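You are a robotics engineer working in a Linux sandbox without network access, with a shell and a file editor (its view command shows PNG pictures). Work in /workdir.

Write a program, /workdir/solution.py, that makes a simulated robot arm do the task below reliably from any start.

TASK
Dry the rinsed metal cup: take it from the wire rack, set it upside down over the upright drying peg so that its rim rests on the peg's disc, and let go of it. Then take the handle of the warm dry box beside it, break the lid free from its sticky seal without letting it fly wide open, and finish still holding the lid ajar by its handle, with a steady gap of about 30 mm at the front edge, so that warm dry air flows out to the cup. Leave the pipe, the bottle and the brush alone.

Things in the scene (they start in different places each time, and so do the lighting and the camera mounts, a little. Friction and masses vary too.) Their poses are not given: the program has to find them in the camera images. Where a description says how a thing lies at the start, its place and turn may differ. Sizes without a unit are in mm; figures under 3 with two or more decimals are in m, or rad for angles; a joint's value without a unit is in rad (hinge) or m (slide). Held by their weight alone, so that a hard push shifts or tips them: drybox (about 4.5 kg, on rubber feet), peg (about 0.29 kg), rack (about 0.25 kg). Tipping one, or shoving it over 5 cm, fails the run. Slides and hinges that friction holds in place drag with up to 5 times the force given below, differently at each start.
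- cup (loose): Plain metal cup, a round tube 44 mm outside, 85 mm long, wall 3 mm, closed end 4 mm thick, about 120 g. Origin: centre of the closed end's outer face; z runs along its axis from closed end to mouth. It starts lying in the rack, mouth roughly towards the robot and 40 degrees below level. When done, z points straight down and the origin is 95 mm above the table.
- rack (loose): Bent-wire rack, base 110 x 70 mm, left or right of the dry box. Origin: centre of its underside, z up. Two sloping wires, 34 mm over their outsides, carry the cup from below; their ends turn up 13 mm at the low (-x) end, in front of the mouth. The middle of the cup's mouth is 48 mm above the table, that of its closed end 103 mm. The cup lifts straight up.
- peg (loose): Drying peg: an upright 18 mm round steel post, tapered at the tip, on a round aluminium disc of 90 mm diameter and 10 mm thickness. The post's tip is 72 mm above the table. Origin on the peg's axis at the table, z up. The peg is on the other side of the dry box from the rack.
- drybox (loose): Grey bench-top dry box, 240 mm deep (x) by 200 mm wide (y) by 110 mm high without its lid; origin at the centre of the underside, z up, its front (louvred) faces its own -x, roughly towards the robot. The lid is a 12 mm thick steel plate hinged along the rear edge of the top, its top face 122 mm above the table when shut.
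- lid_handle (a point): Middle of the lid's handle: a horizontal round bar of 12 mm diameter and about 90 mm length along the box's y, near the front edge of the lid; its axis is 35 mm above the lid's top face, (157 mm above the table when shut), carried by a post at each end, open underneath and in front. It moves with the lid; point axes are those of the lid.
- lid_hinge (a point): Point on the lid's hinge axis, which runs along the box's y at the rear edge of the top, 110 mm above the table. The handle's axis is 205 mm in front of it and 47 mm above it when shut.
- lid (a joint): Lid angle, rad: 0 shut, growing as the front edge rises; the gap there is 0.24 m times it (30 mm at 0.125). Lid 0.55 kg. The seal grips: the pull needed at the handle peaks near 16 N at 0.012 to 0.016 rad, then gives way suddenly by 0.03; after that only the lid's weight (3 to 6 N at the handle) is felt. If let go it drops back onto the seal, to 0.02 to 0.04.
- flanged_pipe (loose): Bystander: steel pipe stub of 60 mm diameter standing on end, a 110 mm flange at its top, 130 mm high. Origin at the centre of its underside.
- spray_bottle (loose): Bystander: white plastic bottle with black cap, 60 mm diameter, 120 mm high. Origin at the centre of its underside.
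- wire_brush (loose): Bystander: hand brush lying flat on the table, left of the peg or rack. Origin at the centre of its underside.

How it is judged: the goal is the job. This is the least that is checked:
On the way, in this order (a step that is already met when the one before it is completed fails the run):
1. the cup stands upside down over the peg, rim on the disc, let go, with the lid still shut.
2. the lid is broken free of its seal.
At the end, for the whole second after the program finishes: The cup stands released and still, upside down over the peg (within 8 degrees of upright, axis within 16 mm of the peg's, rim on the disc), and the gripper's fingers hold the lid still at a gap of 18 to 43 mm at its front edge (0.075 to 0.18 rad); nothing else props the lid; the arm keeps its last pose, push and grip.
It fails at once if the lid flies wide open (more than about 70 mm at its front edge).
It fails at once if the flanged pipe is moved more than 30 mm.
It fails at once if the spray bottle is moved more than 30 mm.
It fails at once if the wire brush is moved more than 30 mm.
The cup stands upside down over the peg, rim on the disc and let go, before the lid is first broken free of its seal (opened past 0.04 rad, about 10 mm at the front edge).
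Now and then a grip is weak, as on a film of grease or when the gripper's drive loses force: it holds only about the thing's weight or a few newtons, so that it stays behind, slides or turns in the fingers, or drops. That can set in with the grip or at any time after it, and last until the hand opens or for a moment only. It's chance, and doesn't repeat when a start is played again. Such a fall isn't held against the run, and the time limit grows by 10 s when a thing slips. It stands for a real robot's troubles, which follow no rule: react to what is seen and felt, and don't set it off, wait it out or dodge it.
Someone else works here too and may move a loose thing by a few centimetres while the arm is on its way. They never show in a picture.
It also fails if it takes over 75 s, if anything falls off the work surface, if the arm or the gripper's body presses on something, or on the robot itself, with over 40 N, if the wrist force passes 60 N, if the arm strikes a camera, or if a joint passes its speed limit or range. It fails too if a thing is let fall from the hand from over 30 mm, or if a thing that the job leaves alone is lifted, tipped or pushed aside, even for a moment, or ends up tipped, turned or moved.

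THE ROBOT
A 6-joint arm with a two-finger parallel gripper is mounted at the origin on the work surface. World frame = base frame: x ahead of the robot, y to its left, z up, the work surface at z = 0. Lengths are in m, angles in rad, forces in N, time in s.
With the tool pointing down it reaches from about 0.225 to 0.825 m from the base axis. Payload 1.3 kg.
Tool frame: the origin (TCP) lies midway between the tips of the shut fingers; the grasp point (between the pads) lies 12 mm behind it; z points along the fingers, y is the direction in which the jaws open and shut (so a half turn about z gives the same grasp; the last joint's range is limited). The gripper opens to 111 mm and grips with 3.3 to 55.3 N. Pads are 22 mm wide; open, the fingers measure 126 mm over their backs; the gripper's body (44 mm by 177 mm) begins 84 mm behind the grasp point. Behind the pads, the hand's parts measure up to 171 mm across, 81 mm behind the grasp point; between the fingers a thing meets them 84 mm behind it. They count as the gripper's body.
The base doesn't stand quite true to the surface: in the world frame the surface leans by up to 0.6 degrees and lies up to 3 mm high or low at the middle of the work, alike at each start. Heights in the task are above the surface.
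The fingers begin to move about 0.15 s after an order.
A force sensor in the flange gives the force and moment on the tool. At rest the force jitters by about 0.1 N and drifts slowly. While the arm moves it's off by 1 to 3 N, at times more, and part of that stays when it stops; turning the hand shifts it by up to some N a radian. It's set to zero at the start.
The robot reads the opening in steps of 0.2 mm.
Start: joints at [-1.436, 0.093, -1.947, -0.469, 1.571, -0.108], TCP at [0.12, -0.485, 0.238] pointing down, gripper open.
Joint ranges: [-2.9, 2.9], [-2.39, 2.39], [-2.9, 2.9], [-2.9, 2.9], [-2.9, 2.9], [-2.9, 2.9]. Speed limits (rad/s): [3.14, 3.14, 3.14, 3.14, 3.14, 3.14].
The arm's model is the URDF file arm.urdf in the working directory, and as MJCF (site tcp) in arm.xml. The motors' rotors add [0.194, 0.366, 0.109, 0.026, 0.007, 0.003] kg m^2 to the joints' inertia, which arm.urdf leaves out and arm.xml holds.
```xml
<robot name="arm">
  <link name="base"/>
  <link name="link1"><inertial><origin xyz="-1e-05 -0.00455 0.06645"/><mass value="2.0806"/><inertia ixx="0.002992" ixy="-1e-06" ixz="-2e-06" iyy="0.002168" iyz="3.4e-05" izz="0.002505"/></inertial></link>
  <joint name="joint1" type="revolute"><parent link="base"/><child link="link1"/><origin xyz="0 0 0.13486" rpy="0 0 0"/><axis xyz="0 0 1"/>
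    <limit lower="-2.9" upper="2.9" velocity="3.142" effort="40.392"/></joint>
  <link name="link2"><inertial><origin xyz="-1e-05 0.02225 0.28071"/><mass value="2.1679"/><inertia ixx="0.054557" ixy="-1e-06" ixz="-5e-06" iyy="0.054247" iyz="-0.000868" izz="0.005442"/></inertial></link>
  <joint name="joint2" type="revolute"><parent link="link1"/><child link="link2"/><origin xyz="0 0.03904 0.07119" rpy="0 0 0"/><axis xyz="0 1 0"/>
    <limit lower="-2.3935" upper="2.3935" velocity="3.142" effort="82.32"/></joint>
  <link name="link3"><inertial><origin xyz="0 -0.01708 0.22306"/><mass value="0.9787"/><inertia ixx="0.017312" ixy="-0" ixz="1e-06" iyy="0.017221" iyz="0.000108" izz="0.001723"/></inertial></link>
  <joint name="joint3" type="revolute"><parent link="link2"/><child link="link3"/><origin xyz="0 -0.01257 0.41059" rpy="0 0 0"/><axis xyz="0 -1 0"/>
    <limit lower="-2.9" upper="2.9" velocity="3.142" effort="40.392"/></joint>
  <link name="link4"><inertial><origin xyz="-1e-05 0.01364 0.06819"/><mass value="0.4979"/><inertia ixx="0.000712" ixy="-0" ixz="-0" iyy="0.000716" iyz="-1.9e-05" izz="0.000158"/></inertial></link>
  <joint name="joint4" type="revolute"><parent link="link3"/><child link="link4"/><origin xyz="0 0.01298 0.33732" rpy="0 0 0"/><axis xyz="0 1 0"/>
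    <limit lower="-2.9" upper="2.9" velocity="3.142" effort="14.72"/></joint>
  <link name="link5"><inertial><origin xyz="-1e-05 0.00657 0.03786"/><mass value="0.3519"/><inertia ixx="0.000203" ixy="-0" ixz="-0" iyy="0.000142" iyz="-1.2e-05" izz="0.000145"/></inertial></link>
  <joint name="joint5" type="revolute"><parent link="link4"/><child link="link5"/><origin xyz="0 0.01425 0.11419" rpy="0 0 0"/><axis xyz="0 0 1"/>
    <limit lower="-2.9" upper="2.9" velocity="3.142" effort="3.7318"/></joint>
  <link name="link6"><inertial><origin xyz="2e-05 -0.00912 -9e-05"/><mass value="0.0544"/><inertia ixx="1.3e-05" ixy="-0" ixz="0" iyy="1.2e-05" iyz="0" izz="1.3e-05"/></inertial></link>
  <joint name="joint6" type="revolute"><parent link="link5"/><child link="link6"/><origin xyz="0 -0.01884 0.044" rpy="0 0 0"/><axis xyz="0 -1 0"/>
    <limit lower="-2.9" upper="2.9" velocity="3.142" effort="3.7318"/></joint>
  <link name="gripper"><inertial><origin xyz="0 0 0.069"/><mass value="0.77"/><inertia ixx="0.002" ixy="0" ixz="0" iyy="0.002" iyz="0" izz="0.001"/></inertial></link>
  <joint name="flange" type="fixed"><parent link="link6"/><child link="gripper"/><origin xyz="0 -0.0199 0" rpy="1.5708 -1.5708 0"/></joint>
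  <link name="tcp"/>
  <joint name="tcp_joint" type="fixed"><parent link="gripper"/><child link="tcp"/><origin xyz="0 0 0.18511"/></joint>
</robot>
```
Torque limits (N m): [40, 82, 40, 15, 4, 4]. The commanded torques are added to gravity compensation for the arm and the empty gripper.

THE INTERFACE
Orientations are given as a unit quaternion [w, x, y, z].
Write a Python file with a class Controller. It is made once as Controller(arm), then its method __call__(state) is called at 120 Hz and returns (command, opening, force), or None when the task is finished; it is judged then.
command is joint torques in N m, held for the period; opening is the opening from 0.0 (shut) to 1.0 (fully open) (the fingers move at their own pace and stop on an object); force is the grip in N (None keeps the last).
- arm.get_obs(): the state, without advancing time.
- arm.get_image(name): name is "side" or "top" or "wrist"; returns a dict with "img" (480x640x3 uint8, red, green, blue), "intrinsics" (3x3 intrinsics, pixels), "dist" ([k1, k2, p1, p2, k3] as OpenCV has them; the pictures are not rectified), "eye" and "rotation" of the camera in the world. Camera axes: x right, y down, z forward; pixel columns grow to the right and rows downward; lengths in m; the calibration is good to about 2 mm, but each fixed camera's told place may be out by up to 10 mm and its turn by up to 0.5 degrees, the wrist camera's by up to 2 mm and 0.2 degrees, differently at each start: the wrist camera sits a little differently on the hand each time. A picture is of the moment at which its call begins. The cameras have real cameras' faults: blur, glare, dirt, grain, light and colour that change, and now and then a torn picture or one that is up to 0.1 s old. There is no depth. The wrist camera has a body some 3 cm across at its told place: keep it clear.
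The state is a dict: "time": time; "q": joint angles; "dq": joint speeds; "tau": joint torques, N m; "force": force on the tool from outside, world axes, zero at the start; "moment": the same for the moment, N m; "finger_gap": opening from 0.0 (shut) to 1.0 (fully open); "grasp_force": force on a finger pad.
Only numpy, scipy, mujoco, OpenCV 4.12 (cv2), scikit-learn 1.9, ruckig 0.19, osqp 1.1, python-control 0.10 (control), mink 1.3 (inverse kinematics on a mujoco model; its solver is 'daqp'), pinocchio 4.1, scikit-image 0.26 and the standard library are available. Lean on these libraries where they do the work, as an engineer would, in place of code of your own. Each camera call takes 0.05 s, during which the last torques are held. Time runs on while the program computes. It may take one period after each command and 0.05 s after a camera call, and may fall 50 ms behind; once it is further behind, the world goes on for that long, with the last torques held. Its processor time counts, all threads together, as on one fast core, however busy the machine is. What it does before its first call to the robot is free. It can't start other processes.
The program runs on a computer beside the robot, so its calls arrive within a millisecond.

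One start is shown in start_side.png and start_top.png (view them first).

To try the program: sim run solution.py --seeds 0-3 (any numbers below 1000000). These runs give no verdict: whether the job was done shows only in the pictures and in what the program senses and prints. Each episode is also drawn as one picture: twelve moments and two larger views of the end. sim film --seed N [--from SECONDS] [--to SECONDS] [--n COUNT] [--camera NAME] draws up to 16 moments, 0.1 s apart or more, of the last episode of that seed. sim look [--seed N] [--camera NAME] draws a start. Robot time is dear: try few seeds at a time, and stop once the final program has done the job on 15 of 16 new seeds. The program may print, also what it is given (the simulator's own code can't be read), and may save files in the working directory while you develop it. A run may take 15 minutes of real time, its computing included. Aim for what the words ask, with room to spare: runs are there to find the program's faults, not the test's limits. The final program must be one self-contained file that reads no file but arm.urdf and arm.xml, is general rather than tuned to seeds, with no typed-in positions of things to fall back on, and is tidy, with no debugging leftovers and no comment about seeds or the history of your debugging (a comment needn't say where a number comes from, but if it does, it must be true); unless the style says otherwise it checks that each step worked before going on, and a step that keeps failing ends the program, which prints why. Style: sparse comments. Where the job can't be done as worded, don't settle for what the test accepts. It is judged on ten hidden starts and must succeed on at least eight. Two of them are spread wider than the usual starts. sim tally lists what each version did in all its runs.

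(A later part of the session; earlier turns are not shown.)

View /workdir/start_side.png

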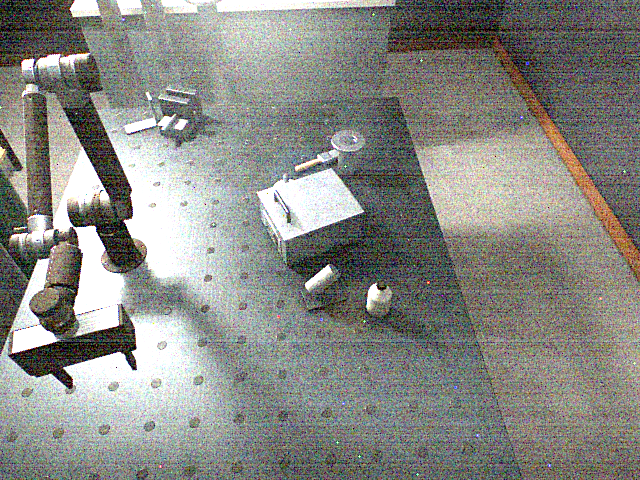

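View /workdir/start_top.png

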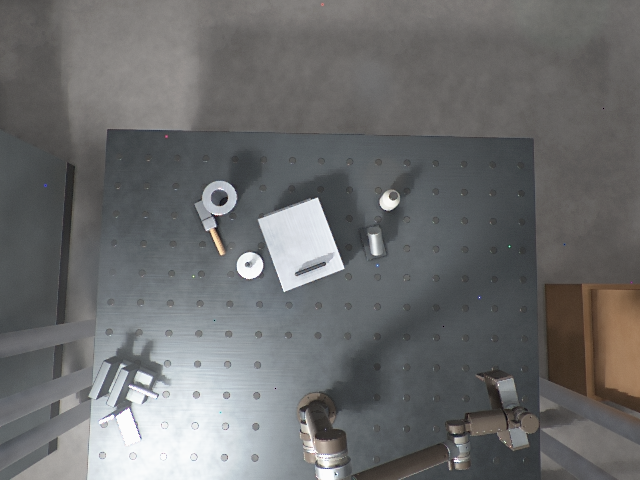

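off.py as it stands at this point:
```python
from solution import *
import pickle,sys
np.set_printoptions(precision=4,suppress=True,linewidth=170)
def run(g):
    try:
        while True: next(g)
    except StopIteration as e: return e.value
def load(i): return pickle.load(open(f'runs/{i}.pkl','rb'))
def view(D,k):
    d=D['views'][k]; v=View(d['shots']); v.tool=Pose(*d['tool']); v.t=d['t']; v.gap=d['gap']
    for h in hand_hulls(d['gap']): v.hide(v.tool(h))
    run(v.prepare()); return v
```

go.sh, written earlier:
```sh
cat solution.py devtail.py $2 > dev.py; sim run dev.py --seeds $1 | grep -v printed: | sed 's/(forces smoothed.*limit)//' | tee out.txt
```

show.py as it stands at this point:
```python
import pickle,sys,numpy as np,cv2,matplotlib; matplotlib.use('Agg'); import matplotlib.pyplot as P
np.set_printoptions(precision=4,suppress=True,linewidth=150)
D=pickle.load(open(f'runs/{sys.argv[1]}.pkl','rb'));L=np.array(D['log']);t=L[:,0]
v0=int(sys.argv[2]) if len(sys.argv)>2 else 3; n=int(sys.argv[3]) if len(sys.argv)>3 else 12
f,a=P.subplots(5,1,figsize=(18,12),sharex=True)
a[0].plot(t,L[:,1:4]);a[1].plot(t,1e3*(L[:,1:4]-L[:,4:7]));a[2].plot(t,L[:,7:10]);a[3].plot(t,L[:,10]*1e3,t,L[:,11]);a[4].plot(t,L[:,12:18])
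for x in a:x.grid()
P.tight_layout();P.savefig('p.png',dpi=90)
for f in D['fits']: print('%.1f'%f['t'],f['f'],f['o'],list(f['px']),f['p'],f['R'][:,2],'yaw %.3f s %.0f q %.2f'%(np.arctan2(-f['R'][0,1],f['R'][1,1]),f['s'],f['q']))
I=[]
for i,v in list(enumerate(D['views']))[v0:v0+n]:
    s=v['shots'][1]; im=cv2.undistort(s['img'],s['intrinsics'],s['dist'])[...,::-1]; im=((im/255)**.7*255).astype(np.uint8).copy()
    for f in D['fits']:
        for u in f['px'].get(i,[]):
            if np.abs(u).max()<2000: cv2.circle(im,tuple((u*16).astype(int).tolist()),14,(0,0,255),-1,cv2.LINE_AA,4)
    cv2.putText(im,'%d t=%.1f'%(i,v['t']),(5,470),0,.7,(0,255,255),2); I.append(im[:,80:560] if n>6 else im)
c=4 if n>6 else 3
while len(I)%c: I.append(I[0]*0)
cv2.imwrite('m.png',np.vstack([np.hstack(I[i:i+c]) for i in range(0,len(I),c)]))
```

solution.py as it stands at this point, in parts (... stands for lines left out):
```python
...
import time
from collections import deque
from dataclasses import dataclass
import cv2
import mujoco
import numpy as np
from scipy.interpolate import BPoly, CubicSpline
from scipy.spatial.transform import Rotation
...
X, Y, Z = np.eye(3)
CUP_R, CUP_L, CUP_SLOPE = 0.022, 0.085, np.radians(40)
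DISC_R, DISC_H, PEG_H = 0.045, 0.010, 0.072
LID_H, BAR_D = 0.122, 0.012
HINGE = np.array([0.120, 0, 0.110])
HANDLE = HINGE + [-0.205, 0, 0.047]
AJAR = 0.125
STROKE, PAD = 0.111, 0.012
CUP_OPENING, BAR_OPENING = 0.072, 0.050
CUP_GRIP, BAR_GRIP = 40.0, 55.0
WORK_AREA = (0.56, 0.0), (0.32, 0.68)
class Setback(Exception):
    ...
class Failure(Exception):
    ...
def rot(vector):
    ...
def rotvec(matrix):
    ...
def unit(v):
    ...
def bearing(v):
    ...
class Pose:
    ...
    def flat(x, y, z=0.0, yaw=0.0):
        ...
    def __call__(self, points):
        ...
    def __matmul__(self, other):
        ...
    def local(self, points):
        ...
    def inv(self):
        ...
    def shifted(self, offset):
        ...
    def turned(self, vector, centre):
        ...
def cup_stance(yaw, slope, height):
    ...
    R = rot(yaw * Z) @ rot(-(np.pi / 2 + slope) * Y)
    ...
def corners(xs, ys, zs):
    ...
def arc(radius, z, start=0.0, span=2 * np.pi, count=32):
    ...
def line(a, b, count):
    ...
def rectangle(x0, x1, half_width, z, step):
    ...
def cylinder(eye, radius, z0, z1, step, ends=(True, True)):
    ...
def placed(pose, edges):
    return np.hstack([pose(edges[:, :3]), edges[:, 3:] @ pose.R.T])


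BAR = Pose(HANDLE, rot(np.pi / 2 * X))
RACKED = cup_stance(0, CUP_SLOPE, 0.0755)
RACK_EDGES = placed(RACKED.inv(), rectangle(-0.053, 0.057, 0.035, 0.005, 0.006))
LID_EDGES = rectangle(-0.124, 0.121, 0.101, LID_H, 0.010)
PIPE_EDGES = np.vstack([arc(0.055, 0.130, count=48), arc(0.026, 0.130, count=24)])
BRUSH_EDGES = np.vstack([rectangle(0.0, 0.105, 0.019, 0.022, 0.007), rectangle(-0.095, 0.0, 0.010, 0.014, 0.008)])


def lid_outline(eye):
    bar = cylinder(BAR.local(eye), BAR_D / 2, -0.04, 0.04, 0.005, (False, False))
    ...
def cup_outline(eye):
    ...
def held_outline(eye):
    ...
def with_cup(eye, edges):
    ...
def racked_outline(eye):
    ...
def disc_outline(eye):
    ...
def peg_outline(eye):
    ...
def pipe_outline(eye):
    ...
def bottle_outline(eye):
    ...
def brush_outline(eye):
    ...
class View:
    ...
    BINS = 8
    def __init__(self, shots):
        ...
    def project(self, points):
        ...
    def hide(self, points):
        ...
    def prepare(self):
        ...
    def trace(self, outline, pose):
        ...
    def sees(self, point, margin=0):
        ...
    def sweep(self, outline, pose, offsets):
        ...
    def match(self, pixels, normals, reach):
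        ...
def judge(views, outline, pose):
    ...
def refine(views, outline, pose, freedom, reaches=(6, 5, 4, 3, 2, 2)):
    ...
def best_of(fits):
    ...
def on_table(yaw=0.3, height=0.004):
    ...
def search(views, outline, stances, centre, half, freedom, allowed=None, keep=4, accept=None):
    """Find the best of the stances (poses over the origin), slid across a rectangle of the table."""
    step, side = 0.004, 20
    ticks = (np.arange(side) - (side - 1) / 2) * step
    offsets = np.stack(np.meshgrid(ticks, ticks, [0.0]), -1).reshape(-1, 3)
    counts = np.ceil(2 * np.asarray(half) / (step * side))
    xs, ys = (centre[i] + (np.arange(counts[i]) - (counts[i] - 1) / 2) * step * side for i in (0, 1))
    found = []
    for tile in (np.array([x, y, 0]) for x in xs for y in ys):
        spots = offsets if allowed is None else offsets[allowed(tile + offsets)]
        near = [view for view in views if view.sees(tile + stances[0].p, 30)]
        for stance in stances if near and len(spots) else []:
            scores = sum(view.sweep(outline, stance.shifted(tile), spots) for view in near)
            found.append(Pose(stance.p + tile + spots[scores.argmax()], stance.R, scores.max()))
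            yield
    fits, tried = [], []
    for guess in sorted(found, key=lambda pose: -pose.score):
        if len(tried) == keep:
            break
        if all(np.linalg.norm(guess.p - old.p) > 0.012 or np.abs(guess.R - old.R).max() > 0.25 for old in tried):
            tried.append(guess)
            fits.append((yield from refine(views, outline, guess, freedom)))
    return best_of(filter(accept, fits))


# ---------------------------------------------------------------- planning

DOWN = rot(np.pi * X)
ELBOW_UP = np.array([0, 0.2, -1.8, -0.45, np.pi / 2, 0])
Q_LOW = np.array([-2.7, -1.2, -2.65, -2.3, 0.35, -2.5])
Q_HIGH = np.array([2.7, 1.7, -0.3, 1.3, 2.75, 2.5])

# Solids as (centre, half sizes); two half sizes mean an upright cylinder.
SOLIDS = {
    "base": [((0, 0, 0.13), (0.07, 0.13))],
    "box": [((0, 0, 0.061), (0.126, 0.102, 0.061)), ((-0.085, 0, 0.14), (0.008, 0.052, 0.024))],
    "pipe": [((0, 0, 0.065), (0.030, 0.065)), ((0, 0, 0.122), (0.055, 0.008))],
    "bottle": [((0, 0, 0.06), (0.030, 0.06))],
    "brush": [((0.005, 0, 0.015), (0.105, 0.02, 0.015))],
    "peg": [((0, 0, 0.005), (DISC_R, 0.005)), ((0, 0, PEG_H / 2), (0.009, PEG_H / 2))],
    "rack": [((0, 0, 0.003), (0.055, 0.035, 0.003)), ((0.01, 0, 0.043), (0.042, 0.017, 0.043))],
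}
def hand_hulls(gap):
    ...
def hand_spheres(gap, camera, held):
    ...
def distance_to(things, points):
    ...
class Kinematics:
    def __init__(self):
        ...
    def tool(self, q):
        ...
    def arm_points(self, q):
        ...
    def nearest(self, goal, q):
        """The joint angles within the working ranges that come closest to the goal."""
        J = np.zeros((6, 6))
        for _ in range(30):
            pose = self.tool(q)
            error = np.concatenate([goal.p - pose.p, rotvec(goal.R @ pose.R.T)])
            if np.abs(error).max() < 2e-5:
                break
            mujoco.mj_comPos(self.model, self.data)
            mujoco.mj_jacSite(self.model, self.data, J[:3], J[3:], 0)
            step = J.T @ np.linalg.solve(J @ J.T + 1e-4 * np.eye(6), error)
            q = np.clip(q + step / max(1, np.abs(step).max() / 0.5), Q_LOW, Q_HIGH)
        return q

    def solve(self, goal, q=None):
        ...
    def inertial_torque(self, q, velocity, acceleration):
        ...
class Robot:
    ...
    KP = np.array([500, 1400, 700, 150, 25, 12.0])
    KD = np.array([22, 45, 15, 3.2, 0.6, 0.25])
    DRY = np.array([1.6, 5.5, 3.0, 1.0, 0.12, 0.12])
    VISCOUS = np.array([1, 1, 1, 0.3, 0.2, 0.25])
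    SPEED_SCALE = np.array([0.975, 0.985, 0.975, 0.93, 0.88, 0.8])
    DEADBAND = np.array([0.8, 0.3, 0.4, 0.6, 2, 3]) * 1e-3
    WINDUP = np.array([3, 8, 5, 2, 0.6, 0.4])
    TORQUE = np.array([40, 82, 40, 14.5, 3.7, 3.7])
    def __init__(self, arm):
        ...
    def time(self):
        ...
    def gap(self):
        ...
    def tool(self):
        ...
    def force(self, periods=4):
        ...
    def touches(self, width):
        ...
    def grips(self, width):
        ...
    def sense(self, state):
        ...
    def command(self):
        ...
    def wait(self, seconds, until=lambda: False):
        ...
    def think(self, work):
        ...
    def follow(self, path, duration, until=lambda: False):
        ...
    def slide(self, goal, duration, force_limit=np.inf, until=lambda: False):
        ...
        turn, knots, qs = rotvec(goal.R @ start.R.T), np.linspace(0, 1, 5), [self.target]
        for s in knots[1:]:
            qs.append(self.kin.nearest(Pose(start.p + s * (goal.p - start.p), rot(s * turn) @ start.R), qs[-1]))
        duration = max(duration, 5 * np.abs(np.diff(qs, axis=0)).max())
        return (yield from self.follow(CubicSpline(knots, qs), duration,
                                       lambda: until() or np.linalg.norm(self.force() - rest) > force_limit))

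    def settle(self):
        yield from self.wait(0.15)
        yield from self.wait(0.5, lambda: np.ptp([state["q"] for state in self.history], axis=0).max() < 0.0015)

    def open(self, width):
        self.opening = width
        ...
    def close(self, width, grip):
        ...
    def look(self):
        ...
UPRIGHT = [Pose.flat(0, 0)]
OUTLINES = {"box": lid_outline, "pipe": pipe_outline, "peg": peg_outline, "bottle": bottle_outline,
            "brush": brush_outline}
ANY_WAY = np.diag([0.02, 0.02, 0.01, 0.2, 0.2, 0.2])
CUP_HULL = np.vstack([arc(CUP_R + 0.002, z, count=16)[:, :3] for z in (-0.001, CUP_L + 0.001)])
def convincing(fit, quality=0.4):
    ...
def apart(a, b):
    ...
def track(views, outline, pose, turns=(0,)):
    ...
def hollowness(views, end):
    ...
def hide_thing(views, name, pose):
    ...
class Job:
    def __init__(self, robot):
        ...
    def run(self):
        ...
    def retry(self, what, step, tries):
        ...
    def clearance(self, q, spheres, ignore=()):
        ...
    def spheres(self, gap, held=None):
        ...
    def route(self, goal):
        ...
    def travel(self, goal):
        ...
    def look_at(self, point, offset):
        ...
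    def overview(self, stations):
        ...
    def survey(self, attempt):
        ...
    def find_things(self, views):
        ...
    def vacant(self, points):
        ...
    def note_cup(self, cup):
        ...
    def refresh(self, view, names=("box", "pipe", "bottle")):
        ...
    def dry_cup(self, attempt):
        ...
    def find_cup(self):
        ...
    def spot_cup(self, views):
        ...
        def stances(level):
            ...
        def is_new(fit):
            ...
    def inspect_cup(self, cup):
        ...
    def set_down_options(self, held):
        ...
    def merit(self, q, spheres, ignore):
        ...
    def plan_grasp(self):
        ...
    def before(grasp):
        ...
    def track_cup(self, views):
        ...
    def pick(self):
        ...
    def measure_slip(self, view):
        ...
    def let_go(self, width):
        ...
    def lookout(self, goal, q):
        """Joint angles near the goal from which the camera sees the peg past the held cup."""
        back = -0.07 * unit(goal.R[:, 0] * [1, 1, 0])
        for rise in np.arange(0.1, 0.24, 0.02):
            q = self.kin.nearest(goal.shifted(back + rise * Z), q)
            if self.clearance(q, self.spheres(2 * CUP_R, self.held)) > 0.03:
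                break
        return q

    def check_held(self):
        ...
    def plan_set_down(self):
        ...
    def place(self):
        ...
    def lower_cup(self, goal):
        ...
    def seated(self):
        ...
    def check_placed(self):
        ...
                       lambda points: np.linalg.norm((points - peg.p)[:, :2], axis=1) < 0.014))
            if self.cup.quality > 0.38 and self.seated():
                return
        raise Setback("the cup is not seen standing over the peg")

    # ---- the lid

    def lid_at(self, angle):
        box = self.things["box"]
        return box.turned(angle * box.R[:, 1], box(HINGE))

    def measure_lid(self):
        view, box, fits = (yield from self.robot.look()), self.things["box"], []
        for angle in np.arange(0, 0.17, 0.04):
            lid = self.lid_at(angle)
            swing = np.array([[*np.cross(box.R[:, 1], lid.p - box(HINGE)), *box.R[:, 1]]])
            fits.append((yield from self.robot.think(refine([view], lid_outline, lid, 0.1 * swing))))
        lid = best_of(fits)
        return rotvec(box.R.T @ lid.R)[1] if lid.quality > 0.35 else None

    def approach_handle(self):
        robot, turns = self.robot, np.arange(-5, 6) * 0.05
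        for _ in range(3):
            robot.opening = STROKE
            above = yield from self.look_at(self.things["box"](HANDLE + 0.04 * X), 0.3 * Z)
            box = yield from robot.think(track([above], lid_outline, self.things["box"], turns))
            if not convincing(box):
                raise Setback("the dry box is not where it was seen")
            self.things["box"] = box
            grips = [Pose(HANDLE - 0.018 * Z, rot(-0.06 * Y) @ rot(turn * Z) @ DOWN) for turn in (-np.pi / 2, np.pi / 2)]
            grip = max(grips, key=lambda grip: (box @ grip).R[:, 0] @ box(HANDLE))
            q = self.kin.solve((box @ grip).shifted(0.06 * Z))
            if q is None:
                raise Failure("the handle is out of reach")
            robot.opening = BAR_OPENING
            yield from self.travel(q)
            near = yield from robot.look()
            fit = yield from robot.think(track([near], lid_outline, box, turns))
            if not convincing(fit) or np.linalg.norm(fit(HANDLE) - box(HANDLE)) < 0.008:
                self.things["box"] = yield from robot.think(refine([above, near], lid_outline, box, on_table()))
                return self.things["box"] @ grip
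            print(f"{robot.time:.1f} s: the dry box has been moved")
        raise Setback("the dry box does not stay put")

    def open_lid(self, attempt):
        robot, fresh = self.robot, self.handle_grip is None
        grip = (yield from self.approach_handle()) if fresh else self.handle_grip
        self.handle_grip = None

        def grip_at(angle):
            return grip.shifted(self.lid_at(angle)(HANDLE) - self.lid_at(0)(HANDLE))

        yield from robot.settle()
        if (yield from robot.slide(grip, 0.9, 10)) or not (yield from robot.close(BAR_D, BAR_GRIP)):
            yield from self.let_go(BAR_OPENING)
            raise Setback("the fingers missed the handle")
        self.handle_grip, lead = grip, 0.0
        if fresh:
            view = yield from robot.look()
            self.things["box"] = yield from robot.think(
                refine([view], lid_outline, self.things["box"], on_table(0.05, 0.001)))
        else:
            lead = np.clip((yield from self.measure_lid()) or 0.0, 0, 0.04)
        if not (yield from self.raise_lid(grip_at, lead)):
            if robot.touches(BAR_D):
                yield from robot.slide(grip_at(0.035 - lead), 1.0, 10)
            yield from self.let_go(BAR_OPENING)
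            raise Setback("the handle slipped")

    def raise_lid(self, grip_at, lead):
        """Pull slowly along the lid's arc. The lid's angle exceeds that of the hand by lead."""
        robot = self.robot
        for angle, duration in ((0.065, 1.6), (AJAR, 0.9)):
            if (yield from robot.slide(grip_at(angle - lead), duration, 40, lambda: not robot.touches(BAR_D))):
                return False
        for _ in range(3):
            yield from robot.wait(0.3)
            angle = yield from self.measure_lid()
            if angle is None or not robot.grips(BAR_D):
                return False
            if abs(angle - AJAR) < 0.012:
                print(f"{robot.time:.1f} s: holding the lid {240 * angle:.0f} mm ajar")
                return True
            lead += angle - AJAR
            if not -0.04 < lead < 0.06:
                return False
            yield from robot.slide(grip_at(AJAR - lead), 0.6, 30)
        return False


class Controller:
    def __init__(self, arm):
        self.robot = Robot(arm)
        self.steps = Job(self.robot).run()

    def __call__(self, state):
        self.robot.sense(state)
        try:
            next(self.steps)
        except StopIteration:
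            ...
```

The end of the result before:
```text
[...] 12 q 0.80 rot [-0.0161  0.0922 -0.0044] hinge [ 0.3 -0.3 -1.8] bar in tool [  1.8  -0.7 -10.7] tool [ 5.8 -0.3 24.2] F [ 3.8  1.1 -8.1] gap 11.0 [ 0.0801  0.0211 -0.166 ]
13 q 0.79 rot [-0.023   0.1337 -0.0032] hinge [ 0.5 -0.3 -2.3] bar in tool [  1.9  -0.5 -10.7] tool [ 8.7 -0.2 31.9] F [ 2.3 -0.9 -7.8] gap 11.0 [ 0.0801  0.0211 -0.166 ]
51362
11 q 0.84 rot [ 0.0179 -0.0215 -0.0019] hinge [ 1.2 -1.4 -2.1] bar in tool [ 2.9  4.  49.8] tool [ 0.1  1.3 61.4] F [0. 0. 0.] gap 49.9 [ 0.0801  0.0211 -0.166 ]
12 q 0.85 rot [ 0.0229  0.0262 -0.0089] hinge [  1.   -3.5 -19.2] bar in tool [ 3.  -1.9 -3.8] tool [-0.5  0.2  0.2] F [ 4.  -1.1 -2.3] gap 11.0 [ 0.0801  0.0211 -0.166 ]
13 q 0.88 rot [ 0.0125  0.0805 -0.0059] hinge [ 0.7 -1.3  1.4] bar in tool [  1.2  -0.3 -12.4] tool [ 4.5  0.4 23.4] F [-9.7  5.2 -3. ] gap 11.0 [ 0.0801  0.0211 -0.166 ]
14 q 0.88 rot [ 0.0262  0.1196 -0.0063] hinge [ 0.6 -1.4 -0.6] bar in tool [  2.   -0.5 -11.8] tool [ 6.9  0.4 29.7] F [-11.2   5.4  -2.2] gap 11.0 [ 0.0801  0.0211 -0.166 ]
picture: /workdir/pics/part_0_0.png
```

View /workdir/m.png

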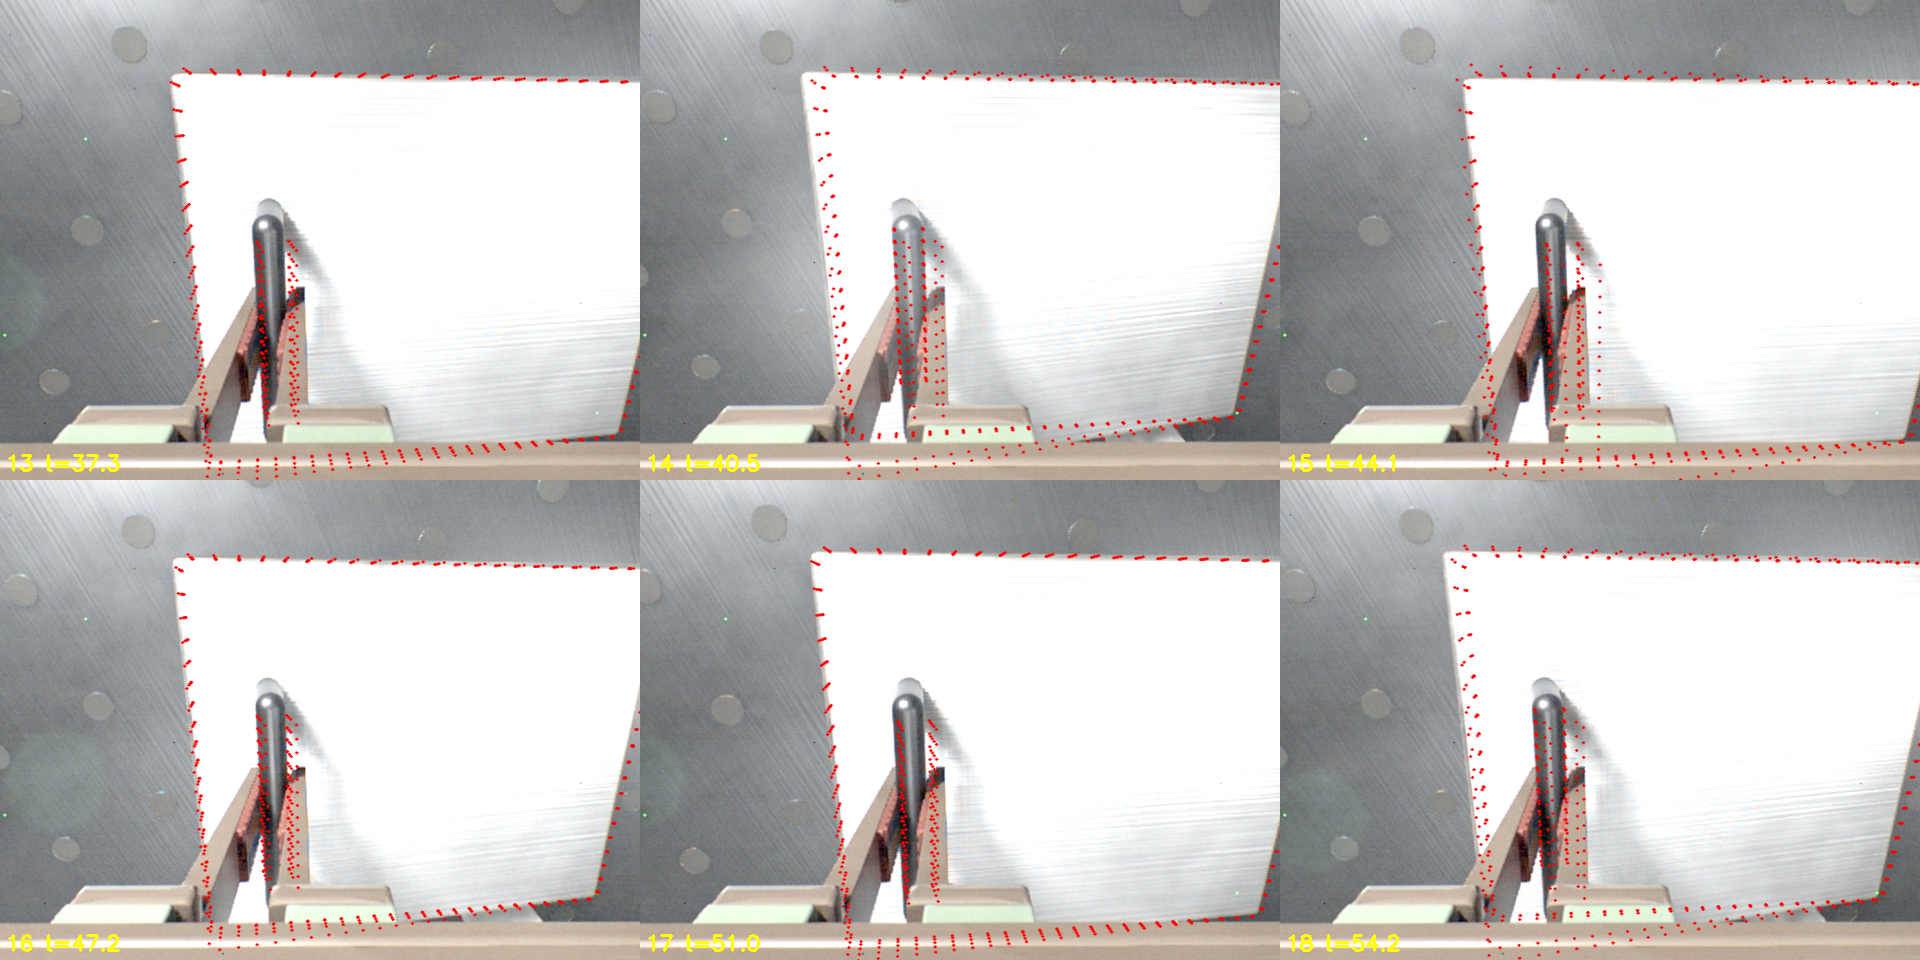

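```bash
cd /workdir; cat > a2.py <<'E'
from off import *
from scipy.optimize import least_squares
obs=[];B=[]
for n,i in enumerate((70770,50943,95484,51362)):
    D=load(i); f=[f for f in D['fits'] if f['o']=='lid_outline' and len(f['px'])==2][0]; box=Pose(f['p'],f['R']); k0=max(f['px']);B.append(box)
    for k in (0,1,2,k0-1,k0):
        v=view(D,k); l=run(refine([v],lid_outline,box,np.diag([.003,.003,.003,.01,.01,.01])))
        P,px,nr=v.trace(lid_outline,l); e,s,_=v.match(px,nr,3); m=s>.6; loc=l.local(P)
        out=np.sign(((px-v.project(l([0,0,LID_H])))*nr).sum(1))*(loc[:,2]<.13)
        obs.append((n,v,loc[m],(px+e[:,None]*nr)[m],nr[m],out[m]))
def res(x):
    r=[]
    for n,v,loc,px,nr,out in obs:
        p=x[7+10*n:17+10*n]; L=loc.copy(); lid=L[:,2]<.13
        L[lid&(loc[:,0]<-.1239),0]+=x[0]; L[lid&(loc[:,0]>.1209),0]+=x[1]; m=lid&(abs(loc[:,1])>.1009); L[m,1]+=np.sign(L[m,1])*x[2]
        W=Pose(B[n].p+p[:3],rot([x[4],x[5],p[3]])@B[n].R)(L)
        c=v.camera@Pose(p[4:7],rot(p[7:10])); h=c.local(W); h[:,:2]*=1+x[6]; h=h@v.K.T
        r.append(((h[:,:2]/h[:,2:]-px)*nr).sum(1)+out*x[3]*1e3)
    for n in range(4): r+=[x[11+10*n:14+10*n]/.001*2,x[14+10*n:17+10*n]/.002*2]
    return np.concatenate(r)
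s=least_squares(res,np.zeros(47),loss='soft_l1',x_scale=1e-3)
print('front rear hw bloom rx ry f',s.x[:7]); print(s.x[7:].reshape(4,10)); print([b.p for b in B], np.std(s.fun),np.std(res(s.x*0)))
E
python a2.py; for i in 70770 50943 95484 51362; do python - <<E
from off import *
D=load($i);L=np.array(D['log']);F=D['fits']
pg=[f for f in F if f['o']=='peg_outline']; h=[f for f in F if f['o']=='held_outline']; k=max(h[-1]['px']); h=max([f for f in h if k in f['px']],key=lambda f:f['s'])
t=D['views'][k]['tool'][0]; j=np.where((L[:,0]>h['t'])&(L[:,10]>.046))[0][0]-5
print([f['p'] for f in pg], 'rim at landing',L[j,1:4]+h['p']-t-[0,0,.095], [(f['p'],f['q']) for f in F if f['o']=='cup_outline'])
E
done
```

```text
front rear hw bloom rx ry f [0.0012 0.0013 0.0011 0.0001 0.0027 0.005  0.0061]
[[-0.0011  0.0003 -0.0033  0.0004 -0.0009 -0.0007 -0.0001  0.0012  0.0017  0.0032]
 [-0.     -0.0003 -0.0026 -0.0012  0.001  -0.0011 -0.0002 -0.0007  0.0004  0.0015]
 [-0.0006  0.0009 -0.0037  0.0027  0.0002 -0.0011 -0.0002  0.0007 -0.0022  0.0006]
 [-0.0012  0.0009 -0.0034 -0.0046 -0.0002  0.0007  0.0001  0.002   0.0006 -0.0005]]
[array([ 0.5635, -0.1026,  0.0021]), array([0.5987, 0.0262, 0.001 ]), array([ 0.5502, -0.0906,  0.0014]), array([0.5802, 0.0192, 0.0022])] 0.5128050665356074 1.0600532110043275
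[array([ 0.4413, -0.285 ,  0.0021]), array([ 0.4404, -0.2858,  0.0022])] rim at landing [ 0.4426 -0.287  -0.0004] [(array([ 0.4431, -0.2868,  0.0973]), np.float64(0.5032473357873616))]
[array([ 0.6015, -0.1964, -0.0006]), array([ 0.6005, -0.1965, -0.0006])] rim at landing [ 0.6028 -0.1965 -0.0032] [(array([ 0.6033, -0.1967,  0.0933]), np.float64(0.5501531720061128))]
[array([ 0.5419, -0.3776,  0.0001]), array([ 0.5577, -0.3849,  0.    ])] rim at landing [ 0.5591 -0.3862 -0.0044] [(array([ 0.5589, -0.3877,  0.0926]), np.float64(0.6576706812672414))]
[array([ 0.576 , -0.3785, -0.0004]), array([ 0.571 , -0.3757, -0.0004]), array([ 0.5634, -0.3577, -0.0004])] rim at landing [ 0.5663 -0.3566 -0.0021] [(array([ 0.566 , -0.3588,  0.0942]), np.float64(0.7002438433053287))]
```

```bash
cd /workdir; python - <<'E'
s=open('solution.py').read()
s=s.replace("rectangle(-0.124, 0.121, 0.101, LID_H, 0.010)","rectangle(-0.122, 0.122, 0.102, LID_H, 0.010)").replace("(0.126, 0.102, 0.061)","(0.125, 0.103, 0.061)")
s=s.replace("back = -0.07 *","back = -0.085 *")
s=s.replace('''    def settle(self):''','''    def lift(self, rise, duration, rest, slant=0.0, until=lambda: False):
        """Raise the tool, with slant of sideways travel per unit rise, giving way to any sideways force."""
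        pose, start, last, done = self.kin.tool(self.target), self.time, self.time, 0.0
        while done < 1 and not until() and np.linalg.norm(self.force() - rest) < 40:
            yield
            dt, last = self.time - last, self.time
            u = min(1, (self.time - start) / duration)
            step, done = u * u * (3 - 2 * u) - done, u * u * (3 - 2 * u)
            push = (self.force(3) - rest) * [1, 1, 0]
            give = unit(push) * np.clip(0.002 * (np.linalg.norm(push) - 2), 0, 0.015)
            pose = pose.shifted(step * rise * (Z + slant) + give * dt)
            q = self.kin.nearest(pose, self.target)
            self.target, self.velocity = q, (q - self.target) / dt
        self.velocity = np.zeros(6)
        return done >= 1

    def settle(self):''')
s=s.replace("if np.abs(error).max() < 2e-5:","if np.abs(error).max() < 1e-6:")
a=s.index("    def lid_at"); b=s.index("class Controller")
s=s[:a]+'''    def lid_at(self, angle):
        box = self.things["box"]
        return box.turned(angle * box.R[:, 1], box(HINGE))

    def measure_lid(self, view):
        """The lid's angle, allowing for a box that has crept on its feet; None if it is not seen well."""
        box, fits = self.things["box"], []
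        for angle in np.arange(0, 0.17, 0.04):
            lid = self.lid_at(angle)
            swing = np.concatenate([np.cross(box.R[:, 1], lid.p - box(HINGE)), box.R[:, 1]])
            freedom = np.vstack([0.1 * swing, 0.2 * on_table(0.1, 0.002)])
            fits.append((yield from refine([view], lid_outline, lid, freedom, (12, 9, 6, 4, 3, 2))))
        lid = best_of(fits)
        return (lid(HANDLE) - box(HANDLE))[2] / (HINGE - HANDLE)[0] if convincing(lid) else None

    def approach_handle(self):
        robot, turns = self.robot, np.arange(-5, 6) * 0.05
        for _ in range(3):
            robot.opening = STROKE
            above = yield from self.look_at(self.things["box"](HANDLE + 0.04 * X), 0.3 * Z)
            box = yield from robot.think(track([above], lid_outline, self.things["box"], turns))
            if not convincing(box):
                raise Setback("the dry box is not where it was seen")
            self.things["box"] = box
            grips = [Pose(HANDLE - 0.017 * Z, rot(-0.06 * Y) @ rot(side * np.pi / 2 * Z) @ DOWN) for side in (-1, 1)]
            grip = max(grips, key=lambda grip: (box @ grip).R[:, 0] @ box(HANDLE))
            q = self.kin.solve((box @ grip).shifted(0.06 * Z))
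            if q is None:
                raise Failure("the handle is out of reach")
            robot.opening = BAR_OPENING
            yield from self.travel(q)
            near = yield from robot.look()
            fit = yield from robot.think(track([near], lid_outline, box, turns))
            if not convincing(fit) or np.linalg.norm(fit(HANDLE) - box(HANDLE)) < 0.008:
                self.things["box"] = yield from robot.think(refine([above, near], lid_outline, box, on_table()))
                return self.things["box"] @ grip
            print(f"{robot.time:.1f} s: the dry box has been moved")
        raise Setback("the dry box does not stay put")

    def open_lid(self, attempt):
        robot = self.robot
        grip = self.handle_grip or (yield from self.approach_handle())
        self.handle_grip = None
        yield from robot.settle()
        blocked = yield from robot.slide(grip, 0.9, 10)
        yield from robot.settle()
        rest = robot.force(16)
        # A light grip first, so that the hand centres on the bar without dragging the box.
        if blocked or not (yield from robot.close(BAR_D, 8.0)):
            yield from self.let_go(BAR_OPENING)
            raise Setback("the fingers missed the handle")
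        yield from robot.lift(0, 0.3, rest)
        robot.grip = BAR_GRIP
        yield from robot.lift(0, 0.4, rest)
        self.handle_grip = grip
        if not (yield from self.raise_lid(rest, grip.p[2])):
            if robot.touches(BAR_D):
                yield from robot.lift(grip.p[2] - robot.tool.p[2], 1.2, rest, self.slant(),
                                      lambda: robot.force()[2] - rest[2] > 4)
            yield from self.let_go(BAR_OPENING)
            raise Setback("the lid is not held ajar; the handle may have slipped")

    def slant(self):
        chord = self.lid_at(AJAR)(HANDLE) - self.lid_at(0)(HANDLE)
        return chord / chord[2] - Z

    def raise_lid(self, rest, shut_height):
        """Pull slowly through the seal, then trim the gap by what the camera sees."""
        robot, lever = self.robot, (HINGE - HANDLE)[0]
        rise, duration = 0.9 * AJAR * lever, 2.6
        for trim in range(4):
            if not (yield from robot.lift(rise, duration, rest, self.slant(), lambda: not robot.touches(BAR_D))):
                return False
            yield from robot.lift(0, 0.3, rest)
            yield from robot.wait(0.2)
            angle = yield from robot.think(self.measure_lid((yield from robot.look())))
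            if angle is None or not robot.grips(BAR_D):
                return False
            if trim and abs(angle - AJAR) < 0.01:
                print(f"{robot.time:.1f} s: holding the lid {240 * angle:.0f} mm ajar")
                return True
            if robot.tool.p[2] - shut_height - angle * lever > 0.008:
                return False
            rise, duration = (AJAR - angle) * lever, 0.6
        return False


'''+s[b:]
open('solution.py','w').write(s)
E
sed -i "s/^for f in D\['fits'\]: print/best={}\nfor f in D['fits']:\n    k=(f['f'],f['o'],tuple(f['px']),f['t'] if f['f']!='refine' else 0)\n    if k not in best or f['s']>best[k]['s']: best[k]=f\nD['fits']=list(best.values())\nfor f in D['fits']: print/" show.py
time bash go.sh 0,1,4,5; python show.py $(grep -oP 'ID \K\d+' out.txt | sed -n 2p) | tail -n 6
```

View /workdir/p.png

```text
seed 0: ran (36.69 s, 0.05 s of it while the program computed)
  peaks : {'wrist_N': 12.15, 'joint_speed': 0.54}
    35.4 s: holding the lid 32 mm ajar
    ID 68390
seed 1: ran (36.67 s)
  peaks : {'wrist_N': 11.35, 'joint_speed': 0.54}
    35.4 s: holding the lid 31 mm ajar
    ID 51223
seed 4: ran (36.04 s, 0.05 s of it while the program computed)
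  peaks : {'wrist_N': 11.95, 'joint_speed': 0.57}
    34.7 s: holding the lid 32 mm ajar
    ID 22966
seed 5: ran (36.52 s)
  peaks : {'wrist_N': 11.58, 'joint_speed': 0.55}
    35.2 s: holding the lid 30 mm ajar
    ID 96367
seed 0 drawn, picture: /workdir/pics/film_25_0.png
seed 1 drawn, picture: /workdir/pics/film_25_1.png
seed 4 drawn, picture: /workdir/pics/film_25_4.png
seed 5 drawn, picture: /workdir/pics/film_25_5.png
4 run
24.5 search cup_outline [8] [ 0.6031 -0.1972  0.0933] [ 0. -0. -1.] yaw -3.142 s 23 q 0.56
26.0 track lid_outline [9] [0.5987 0.0269 0.001 ] [0. 0. 1.] yaw -0.140 s 70 q 0.90
28.0 track lid_outline [10] [0.598  0.0254 0.0001] [0. 0. 1.] yaw -0.139 s 83 q 0.92
28.0 refine lid_outline [9, 10] [ 0.5982  0.0258 -0.0001] [0. 0. 1.] yaw -0.140 s 151 q 0.92
33.9 refine lid_outline [11] [0.5867 0.0269 0.0131] [ 0.1055 -0.0148  0.9943] yaw -0.140 s 44 q 0.88
35.4 refine lid_outline [12] [0.5842 0.0273 0.0168] [ 0.1324 -0.0186  0.991 ] yaw -0.140 s 49 q 0.89

real	0m49.118s
user	0m0.032s
sys	0m0.008s
```

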